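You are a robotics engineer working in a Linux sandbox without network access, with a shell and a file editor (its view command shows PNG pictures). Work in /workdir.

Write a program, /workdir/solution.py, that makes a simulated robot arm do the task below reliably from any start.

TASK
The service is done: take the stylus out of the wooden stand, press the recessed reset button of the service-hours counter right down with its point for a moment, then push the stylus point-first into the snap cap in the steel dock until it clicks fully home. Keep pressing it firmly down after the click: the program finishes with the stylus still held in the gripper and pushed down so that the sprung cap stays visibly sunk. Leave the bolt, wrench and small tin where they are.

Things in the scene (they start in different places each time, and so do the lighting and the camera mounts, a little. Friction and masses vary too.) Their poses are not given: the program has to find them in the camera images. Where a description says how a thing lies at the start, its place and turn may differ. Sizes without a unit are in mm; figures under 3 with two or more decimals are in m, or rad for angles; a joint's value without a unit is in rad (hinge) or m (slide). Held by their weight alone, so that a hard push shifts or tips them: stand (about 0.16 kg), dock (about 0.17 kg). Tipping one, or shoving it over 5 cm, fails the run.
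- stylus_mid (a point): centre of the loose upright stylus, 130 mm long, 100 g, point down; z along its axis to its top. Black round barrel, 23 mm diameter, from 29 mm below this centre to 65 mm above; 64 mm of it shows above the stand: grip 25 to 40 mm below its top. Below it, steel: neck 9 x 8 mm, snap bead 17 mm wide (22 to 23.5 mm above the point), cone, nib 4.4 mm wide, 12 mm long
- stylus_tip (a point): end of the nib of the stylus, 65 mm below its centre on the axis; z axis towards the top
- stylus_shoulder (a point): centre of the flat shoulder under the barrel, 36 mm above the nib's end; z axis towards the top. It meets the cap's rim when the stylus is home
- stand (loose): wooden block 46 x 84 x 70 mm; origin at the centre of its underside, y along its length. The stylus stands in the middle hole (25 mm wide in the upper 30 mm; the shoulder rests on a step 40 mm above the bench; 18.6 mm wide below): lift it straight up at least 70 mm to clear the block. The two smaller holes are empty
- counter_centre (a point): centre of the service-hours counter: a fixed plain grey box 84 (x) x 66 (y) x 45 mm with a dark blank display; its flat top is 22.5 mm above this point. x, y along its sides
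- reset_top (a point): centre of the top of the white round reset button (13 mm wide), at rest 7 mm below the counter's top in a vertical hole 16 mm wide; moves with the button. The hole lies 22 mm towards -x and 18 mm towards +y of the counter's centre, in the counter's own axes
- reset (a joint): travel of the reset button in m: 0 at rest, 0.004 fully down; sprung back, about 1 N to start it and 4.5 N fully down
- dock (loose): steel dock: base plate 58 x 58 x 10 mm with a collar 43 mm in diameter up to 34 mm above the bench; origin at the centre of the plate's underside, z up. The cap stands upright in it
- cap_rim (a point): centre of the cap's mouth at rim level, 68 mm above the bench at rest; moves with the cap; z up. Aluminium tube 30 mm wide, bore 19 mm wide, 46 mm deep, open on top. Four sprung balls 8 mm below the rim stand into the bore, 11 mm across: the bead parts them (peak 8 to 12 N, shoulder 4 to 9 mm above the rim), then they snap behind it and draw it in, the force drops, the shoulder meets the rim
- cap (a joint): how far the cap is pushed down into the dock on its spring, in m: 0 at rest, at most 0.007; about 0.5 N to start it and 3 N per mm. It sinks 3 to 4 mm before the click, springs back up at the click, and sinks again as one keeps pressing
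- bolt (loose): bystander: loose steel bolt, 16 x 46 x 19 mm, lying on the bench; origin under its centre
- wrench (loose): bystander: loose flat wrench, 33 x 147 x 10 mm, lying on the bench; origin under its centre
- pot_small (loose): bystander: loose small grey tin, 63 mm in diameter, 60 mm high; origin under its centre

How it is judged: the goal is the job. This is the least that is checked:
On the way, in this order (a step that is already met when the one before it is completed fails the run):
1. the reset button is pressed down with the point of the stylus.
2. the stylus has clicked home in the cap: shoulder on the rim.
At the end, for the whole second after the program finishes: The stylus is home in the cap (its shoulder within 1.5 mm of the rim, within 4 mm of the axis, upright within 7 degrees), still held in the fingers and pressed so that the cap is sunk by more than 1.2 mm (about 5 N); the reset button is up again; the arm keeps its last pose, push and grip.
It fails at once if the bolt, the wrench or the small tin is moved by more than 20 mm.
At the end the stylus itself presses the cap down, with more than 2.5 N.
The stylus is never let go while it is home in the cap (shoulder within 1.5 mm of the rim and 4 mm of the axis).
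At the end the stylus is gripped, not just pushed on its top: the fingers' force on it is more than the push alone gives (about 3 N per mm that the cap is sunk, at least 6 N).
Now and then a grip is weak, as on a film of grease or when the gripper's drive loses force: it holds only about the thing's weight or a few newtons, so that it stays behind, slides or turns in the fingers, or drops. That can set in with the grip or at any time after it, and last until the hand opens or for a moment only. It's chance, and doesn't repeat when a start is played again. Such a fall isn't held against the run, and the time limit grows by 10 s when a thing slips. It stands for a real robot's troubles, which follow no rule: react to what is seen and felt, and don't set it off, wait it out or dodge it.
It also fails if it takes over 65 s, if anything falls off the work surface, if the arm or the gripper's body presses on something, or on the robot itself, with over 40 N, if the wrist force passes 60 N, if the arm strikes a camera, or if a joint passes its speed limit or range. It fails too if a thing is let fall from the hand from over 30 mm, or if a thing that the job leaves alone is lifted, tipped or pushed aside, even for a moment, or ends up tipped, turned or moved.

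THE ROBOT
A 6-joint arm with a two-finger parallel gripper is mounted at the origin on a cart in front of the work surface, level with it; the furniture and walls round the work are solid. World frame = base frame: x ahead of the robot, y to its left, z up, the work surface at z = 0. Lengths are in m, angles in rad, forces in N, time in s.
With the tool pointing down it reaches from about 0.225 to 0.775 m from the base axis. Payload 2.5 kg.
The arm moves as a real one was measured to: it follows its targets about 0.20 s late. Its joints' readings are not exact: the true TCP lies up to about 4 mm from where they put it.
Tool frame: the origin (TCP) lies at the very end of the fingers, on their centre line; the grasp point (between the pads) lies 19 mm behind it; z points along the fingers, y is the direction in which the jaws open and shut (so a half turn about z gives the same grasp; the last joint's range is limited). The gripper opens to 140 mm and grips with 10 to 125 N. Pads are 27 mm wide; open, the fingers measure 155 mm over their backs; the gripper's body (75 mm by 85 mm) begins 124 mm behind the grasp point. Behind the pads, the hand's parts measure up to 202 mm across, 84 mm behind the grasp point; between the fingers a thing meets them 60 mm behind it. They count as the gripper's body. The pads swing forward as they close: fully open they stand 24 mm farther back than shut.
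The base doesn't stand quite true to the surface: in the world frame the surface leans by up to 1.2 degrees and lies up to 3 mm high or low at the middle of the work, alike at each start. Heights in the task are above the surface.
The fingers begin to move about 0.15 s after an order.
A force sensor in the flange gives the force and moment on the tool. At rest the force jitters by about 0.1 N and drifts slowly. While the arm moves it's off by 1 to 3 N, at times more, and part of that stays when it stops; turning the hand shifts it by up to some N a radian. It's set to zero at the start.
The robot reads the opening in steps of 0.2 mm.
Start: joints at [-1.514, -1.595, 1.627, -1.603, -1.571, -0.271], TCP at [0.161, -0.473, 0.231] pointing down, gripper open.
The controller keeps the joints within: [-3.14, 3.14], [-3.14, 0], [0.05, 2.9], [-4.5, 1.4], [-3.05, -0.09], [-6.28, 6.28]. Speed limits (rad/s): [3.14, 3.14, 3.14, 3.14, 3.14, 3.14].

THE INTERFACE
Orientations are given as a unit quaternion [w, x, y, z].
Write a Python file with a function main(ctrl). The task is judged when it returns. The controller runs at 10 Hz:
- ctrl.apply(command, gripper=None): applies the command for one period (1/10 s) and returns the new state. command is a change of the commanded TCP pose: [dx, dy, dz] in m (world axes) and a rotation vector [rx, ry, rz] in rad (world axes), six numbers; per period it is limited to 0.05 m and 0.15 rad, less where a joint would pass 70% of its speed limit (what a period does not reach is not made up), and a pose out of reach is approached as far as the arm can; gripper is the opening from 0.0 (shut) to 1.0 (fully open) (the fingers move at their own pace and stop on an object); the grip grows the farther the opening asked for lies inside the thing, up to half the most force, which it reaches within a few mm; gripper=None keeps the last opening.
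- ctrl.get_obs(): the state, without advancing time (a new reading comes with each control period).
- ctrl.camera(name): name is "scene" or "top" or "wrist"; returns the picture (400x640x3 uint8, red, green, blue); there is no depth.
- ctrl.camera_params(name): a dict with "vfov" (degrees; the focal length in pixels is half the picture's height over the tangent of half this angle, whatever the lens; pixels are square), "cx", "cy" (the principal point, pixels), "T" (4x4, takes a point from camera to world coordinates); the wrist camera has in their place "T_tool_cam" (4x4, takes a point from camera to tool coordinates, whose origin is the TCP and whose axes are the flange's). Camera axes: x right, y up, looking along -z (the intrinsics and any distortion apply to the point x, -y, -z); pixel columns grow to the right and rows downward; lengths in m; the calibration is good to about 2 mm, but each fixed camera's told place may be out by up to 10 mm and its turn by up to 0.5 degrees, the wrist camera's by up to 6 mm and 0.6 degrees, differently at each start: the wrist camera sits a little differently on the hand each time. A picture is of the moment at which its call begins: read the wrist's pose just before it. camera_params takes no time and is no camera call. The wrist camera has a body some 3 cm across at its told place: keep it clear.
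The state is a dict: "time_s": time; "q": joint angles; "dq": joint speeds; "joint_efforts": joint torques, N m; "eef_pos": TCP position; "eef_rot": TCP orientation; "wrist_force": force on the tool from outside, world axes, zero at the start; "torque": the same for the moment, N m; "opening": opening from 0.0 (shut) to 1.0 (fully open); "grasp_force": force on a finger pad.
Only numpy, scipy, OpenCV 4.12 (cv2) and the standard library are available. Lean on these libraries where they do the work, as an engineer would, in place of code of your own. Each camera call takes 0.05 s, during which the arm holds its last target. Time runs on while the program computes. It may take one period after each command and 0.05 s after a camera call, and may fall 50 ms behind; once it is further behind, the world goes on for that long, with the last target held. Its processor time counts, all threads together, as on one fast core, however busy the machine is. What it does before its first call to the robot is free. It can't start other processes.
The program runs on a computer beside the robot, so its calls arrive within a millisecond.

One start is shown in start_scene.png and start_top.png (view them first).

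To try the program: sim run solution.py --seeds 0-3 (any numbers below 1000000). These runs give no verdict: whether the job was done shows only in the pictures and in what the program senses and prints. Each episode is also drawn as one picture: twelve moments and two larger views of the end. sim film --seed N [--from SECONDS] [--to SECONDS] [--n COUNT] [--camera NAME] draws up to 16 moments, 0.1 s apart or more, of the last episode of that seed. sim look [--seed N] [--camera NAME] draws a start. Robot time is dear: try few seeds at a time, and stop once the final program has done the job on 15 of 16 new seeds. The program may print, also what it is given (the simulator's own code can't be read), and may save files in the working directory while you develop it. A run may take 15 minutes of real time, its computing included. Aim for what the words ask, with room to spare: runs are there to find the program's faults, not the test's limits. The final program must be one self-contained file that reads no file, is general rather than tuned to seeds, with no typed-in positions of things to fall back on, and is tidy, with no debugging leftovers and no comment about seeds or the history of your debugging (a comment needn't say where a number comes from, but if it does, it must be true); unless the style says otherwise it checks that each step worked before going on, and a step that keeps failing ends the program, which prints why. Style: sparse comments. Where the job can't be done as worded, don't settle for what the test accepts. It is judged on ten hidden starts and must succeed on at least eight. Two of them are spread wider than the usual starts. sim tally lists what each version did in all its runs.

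View /workdir/start_scene.png

View /workdir/start_top.png

```bash
cd /workdir; ls -la; sim --help; sim run --help; sim look --help; sim film --help; nproc; python3 -V
```

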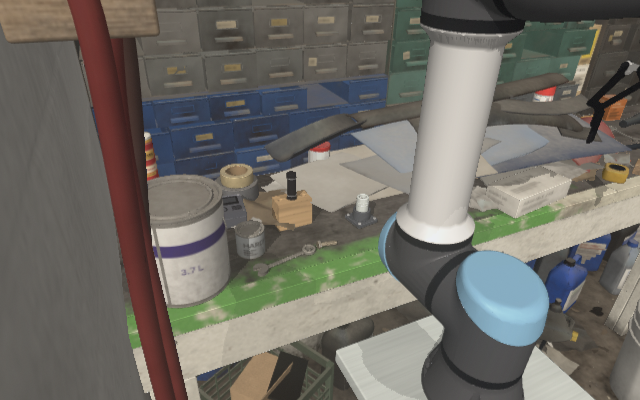

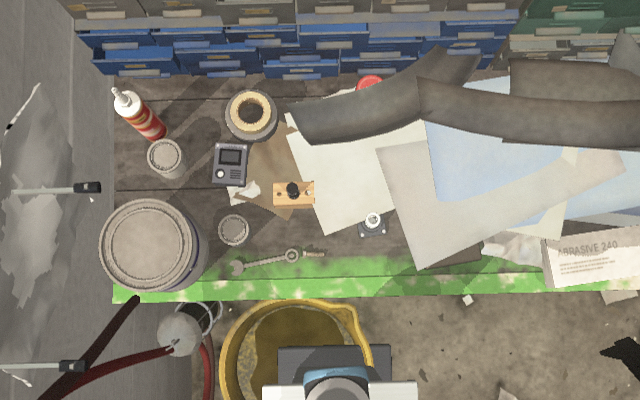

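```text
total 740
drwxr-xr-x  3 agent agent   4096 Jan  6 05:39 .
drwxr-xr-x 23 root  root    4096 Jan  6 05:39 ..
drwxr-xr-x  2 agent agent   4096 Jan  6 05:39 pics
-rw-r--r--  1 agent agent 323318 Jan  1  1970 start_scene.png
-rw-r--r--  1 agent agent 421073 Jan  1  1970 start_top.png
usage: sim [-h] {run,look,film,tally} ...

positional arguments:
  {run,look,film,tally}

options:
  -h, --help            show this help message and exit
usage: sim run [-h] [--seeds SEEDS] [--film] program

positional arguments:
  program

options:
  -h, --help     show this help message and exit
  --seeds SEEDS
  --film
usage: sim look [-h] [--seed SEED] [--camera CAMERA]

options:
  -h, --help       show this help message and exit
  --seed SEED
  --camera CAMERA
usage: sim film [-h] [--seed SEED] [--from START] [--to STOP] [--n N]
                [--camera CAMERA]

options:
  -h, --help       show this help message and exit
  --seed SEED
  --from START
  --to STOP
  --n N
  --camera CAMERA
4
Python 3.13.15
```

```bash
cd /workdir; for s in 0 1 2 3 4 5 6 7 8 9 10 11; do sim look --seed $s --camera top; done; sim look --seed 0 --camera wrist; ls pics; sim tally
```

```text
picture: /workdir/pics/look_1.png
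picture: /workdir/pics/look_2.png
picture: /workdir/pics/look_3.png
picture: /workdir/pics/look_4.png
picture: /workdir/pics/look_5.png
picture: /workdir/pics/look_6.png
picture: /workdir/pics/look_7.png
picture: /workdir/pics/look_8.png
picture: /workdir/pics/look_9.png
picture: /workdir/pics/look_10.png
picture: /workdir/pics/look_11.png
picture: /workdir/pics/look_12.png
picture: /workdir/pics/look_13.png
look_1.png
look_10.png
look_11.png
look_12.png
look_13.png
look_2.png
look_3.png
look_4.png
look_5.png
look_6.png
look_7.png
look_8.png
look_9.png
no runs yet
```

```bash
cd /workdir; python3 -c "
import cv2,numpy as np
ims=[cv2.imread(f'pics/look_{i}.png') for i in range(1,13)]
print(ims[0].shape)
c=[cv2.resize(i[70:310,130:450],None,fx=1.6,fy=1.6,interpolation=cv2.INTER_CUBIC) for i in ims]
cv2.imwrite('m.png',np.vstack([np.hstack(c[k*3:k*3+3]) for k in range(4)]))"
```

View /workdir/m.png

View /workdir/pics/look_13.png

```text
(400, 640, 3)
```

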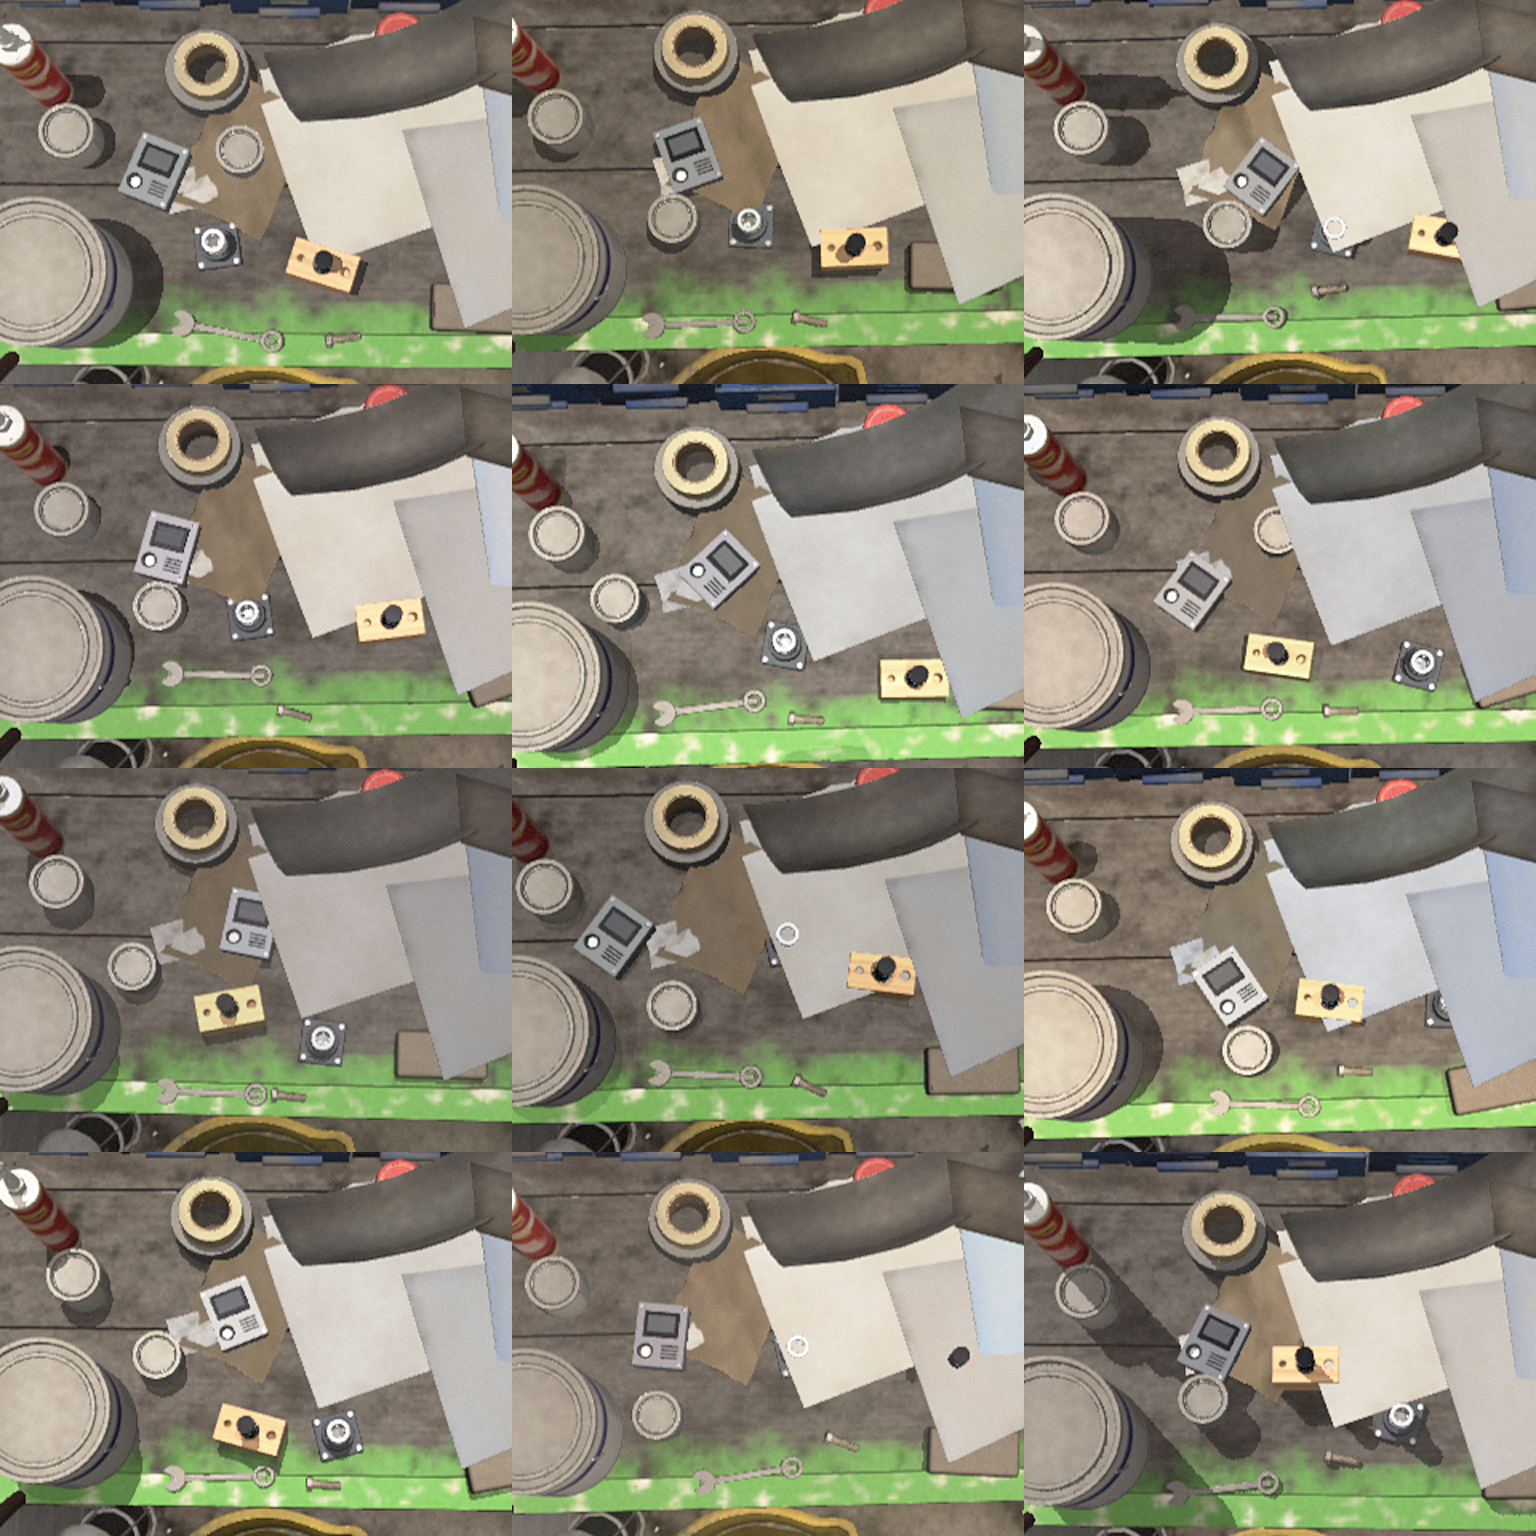

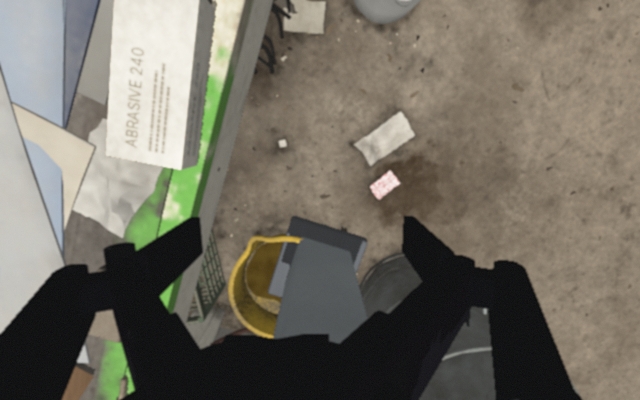

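```bash
cd /workdir; mkdir -p L; for s in $(seq 0 59); do for c in top scene; do p=$(sim look --seed $s --camera $c | cut -d' ' -f2); cp $p L/${c}_$s.png; done; done; python3 -c "
import cv2,numpy as np
ims=[cv2.imread(f'L/scene_{i}.png') for i in range(12)]
c=[cv2.resize(i[130:290,200:456],None,fx=2,fy=2,interpolation=cv2.INTER_CUBIC) for i in ims]
cv2.imwrite('m.png',np.vstack([np.hstack(c[k*3:k*3+3]) for k in range(4)]))
ims=[cv2.imread(f'L/top_{i}.png') for i in range(12,60)]
c=[i[120:300,160:460] for i in ims]
cv2.imwrite('m2.png',np.vstack([np.hstack(c[k*6:k*6+6]) for k in range(8)]))"
```

View /workdir/m.png

View /workdir/m2.png

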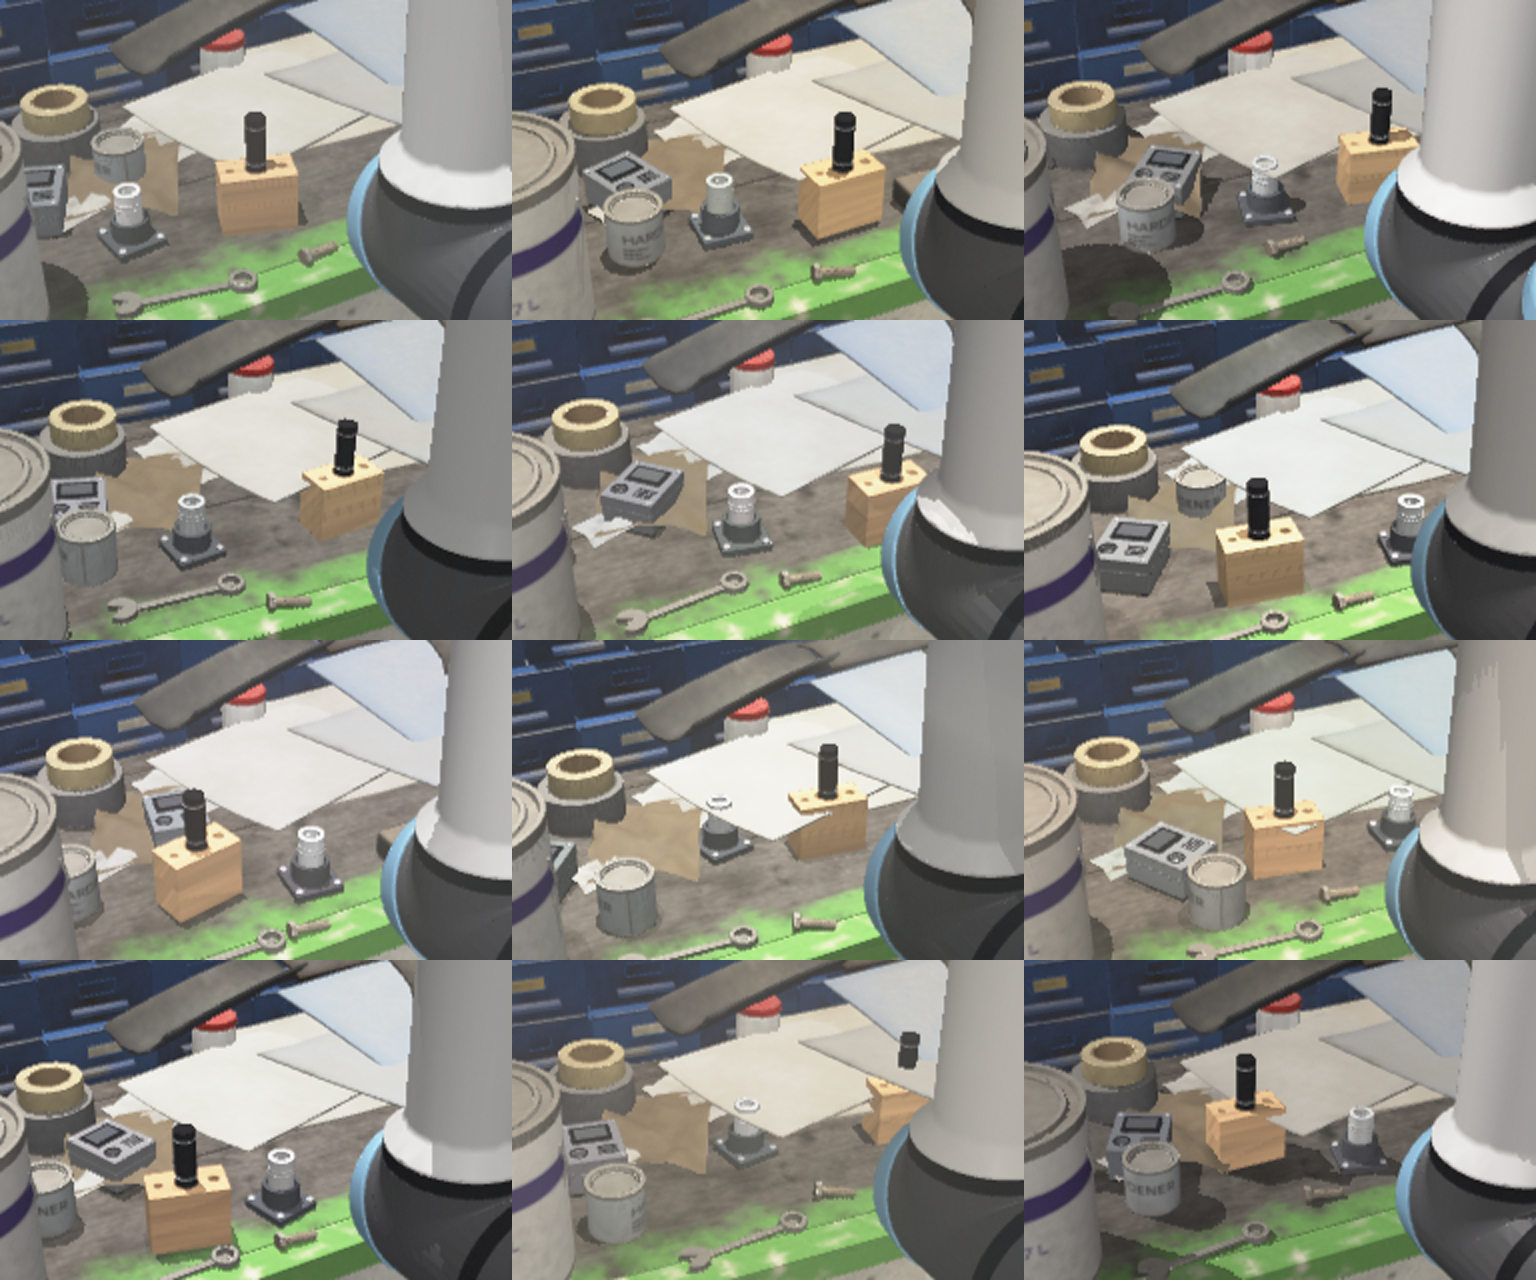

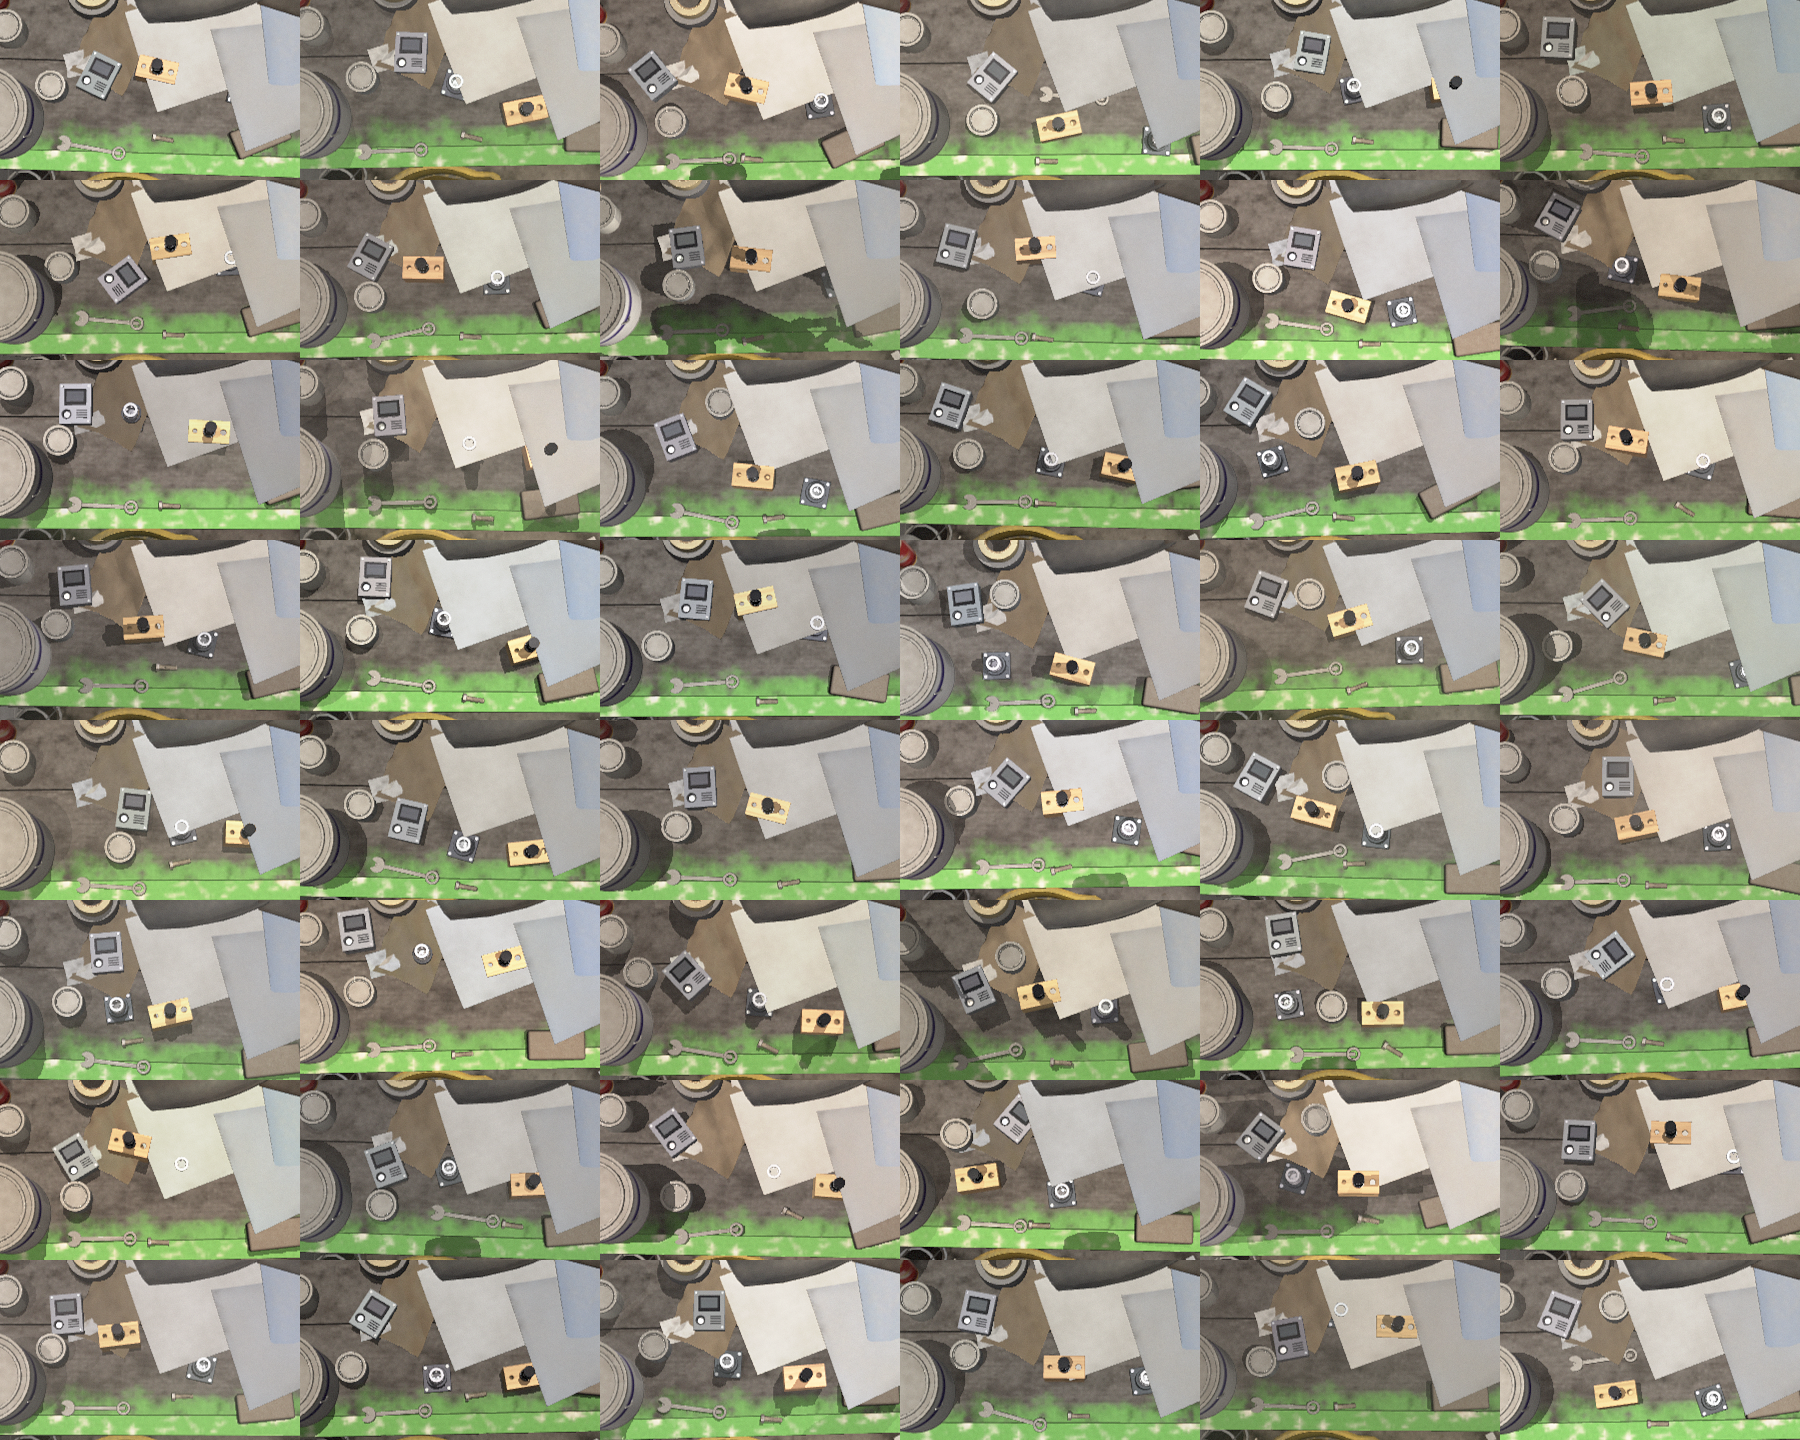

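```bash
cd /workdir; cat > p0.py <<'E'
import numpy as np
def main(ctrl):
    np.set_printoptions(precision=4,suppress=True)
    for c in ("scene","top","wrist"): print(c,ctrl.camera_params(c))
    print(ctrl.get_obs())
E
sim run p0.py --seeds 0-1
```

```text
seed 0: ran (1.3 s)
  peaks (forces smoothed over 0.04 s; joint_speed as a share of its limit): {'wrist_N': 0.02, 'joint_speed': 0.0}
  printed:
    scene {'vfov': 49.45681028810797, 'cx': 324.58698997618524, 'cy': 203.25695863273592, 'T': array([[-0.4581,  0.4376, -0.7737, -0.2762],
           [-0.8884, -0.2554,  0.3815,  0.3728],
           [-0.0306,  0.8621,  0.5057,  0.5662],
           [ 0.    ,  0.    ,  0.    ,  1.    ]])}
    top {'vfov': 34.231356382233024, 'cx': 324.6743280244083, 'cy': 201.09875302915137, 'T': array([[-0.0002,  0.988 , -0.1548,  0.3211],
           [-1.    , -0.    ,  0.0012,  0.0321],
           [ 0.0012,  0.1548,  0.988 ,  1.3703],
           [ 0.    ,  0.    ,  0.    ,  1.    ]])}
    wrist {'vfov': 67.8813216442501, 'cx': 322.94723762036625, 'cy': 193.261422065514, 'T_tool_cam': array([[-0.0005,  0.9807,  0.1954,  0.0651],
           [ 1.    ,  0.0004,  0.0008,  0.0162],
           [ 0.0007,  0.1954, -0.9807, -0.224 ],
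           [ 0.    ,  0.    ,  0.    ,  1.    ]])}
    {'time_s': 0.0, 'q': array([-1.5143, -1.5945,  1.6272, -1.6035, -1.5708, -0.2714]), 'dq': array([ 0.0001, -0.0004, -0.0003, -0.0006, -0.0006, -0.0001]), 'joint_efforts': array([ -0.1636, -22.7636, -23.6947,  -2.6305,  -0.0219,   0.0016]), 'eef_pos': array([ 0.161 , -0.4734,  0.2312]), 'eef_rot': array([-0.    ,  0.813 , -0.5822, -0.    ]), 'wrist_force': array([0., 0., 0.]), 'torque': array([-0.    , -0.0007,  0.0004]), 'grasp_force': 0.0, 'opening': 1.0006857142857142}
seed 1: ran (1.3 s)
  peaks (forces smoothed over 0.04 s; joint_speed as a share of its limit): {'wrist_N': 0.02, 'joint_speed': 0.0}
  printed:
    scene {'vfov': 49.45681028810797, 'cx': 324.58698997618524, 'cy': 203.25695863273592, 'T': array([[-0.4215,  0.4508, -0.7868, -0.2583],
           [-0.9067, -0.2197,  0.3599,  0.3924],
           [-0.0106,  0.8652,  0.5014,  0.5652],
           [ 0.    ,  0.    ,  0.    ,  1.    ]])}
    top {'vfov': 34.231356382233024, 'cx': 324.6743280244083, 'cy': 201.09875302915137, 'T': array([[-0.019 ,  0.9912, -0.1308,  0.316 ],
           [-0.9998, -0.0188,  0.0034,  0.0229],
           [ 0.0009,  0.1308,  0.9914,  1.3626],
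           [ 0.    ,  0.    ,  0.    ,  1.    ]])}
    wrist {'vfov': 67.8813216442501, 'cx': 322.94723762036625, 'cy': 193.261422065514, 'T_tool_cam': array([[-0.0005,  0.9807,  0.1954,  0.0651],
           [ 1.    ,  0.0004,  0.0008,  0.0162],
           [ 0.0007,  0.1954, -0.9807, -0.224 ],
           [ 0.    ,  0.    ,  0.    ,  1.    ]])}
    {'time_s': 0.0, 'q': array([-1.5143, -1.5945,  1.6272, -1.6035, -1.5708, -0.2713]), 'dq': array([-0.0003, -0.    , -0.0002, -0.0003,  0.0006,  0.0005]), 'joint_efforts': array([ -0.1627, -22.769 , -23.6927,  -2.6299,  -0.0173,   0.0038]), 'eef_pos': array([ 0.161 , -0.4734,  0.2312]), 'eef_rot': array([ 0.    ,  0.813 , -0.5823,  0.    ]), 'wrist_force': array([0., 0., 0.]), 'torque': array([0.008 , 0.0053, 0.003 ]), 'grasp_force': 0.0, 'opening': 1.0006857142857142}
2 run
```

```bash
cd /workdir; cat > kin.py <<'E'
import numpy as np
from scipy.spatial.transform import Rotation as Ro
from scipy.optimize import least_squares
d=[.1625,0,0,.1333,.0997,.0996];a=[0,-.425,-.3922,0,0,0];al=[np.pi/2,0,0,np.pi/2,-np.pi/2,0]
Q0=np.array([-1.5143,-1.5945,1.6272,-1.6035,-1.5708,-0.2714])
def frames(q):
    T=np.diag([-1.,-1,1,1]);o=[]
    for i in range(6):
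        c,s,ca,sa=np.cos(q[i]),np.sin(q[i]),np.cos(al[i]),np.sin(al[i])
        T=T@np.array([[c,-s*ca,s*sa,a[i]*c],[s,c*ca,-c*sa,a[i]*s],[0,sa,ca,d[i]],[0,0,0,1]]);o.append(T)
    return o
T0=np.eye(4);T0[:3,:3]=Ro.from_quat([.813,-.5822,0,0]).as_matrix();T0[:3,3]=[.161,-.4734,.2312]
TOOL=np.linalg.inv(frames(Q0)[-1])@T0
def ik(p,R,q):
    def f(q):
        T=frames(q)[-1]@TOOL
        return np.r_[T[:3,3]-p,.3*Ro.from_matrix(T[:3,:3]@R.T).as_rotvec()]
    r=least_squares(f,q);return r.x,r.cost
if __name__=="__main__":
    np.set_printoptions(precision=4,suppress=True);print(TOOL)
E
python3 kin.py; python3 -c "
import cv2,numpy as np
S=[8,12,15,20,35,38,57,18,53]
c=[cv2.resize(cv2.imread(f'L/scene_{i}.png')[130:290,230:486],None,fx=2,fy=2,interpolation=cv2.INTER_CUBIC) for i in S]
cv2.imwrite('m.png',np.vstack([np.hstack(c[k*3:k*3+3]) for k in range(3)]))"; ls pics | grep -v look; sim look --seed 0 --camera foo
```

View /workdir/m.png

```text
[[ 0.      1.     -0.     -0.0007]
 [-1.      0.      0.     -0.0003]
 [ 0.      0.      1.      0.2438]
 [ 0.      0.      0.      1.    ]]
refused: cameras: scene, top, wrist
```

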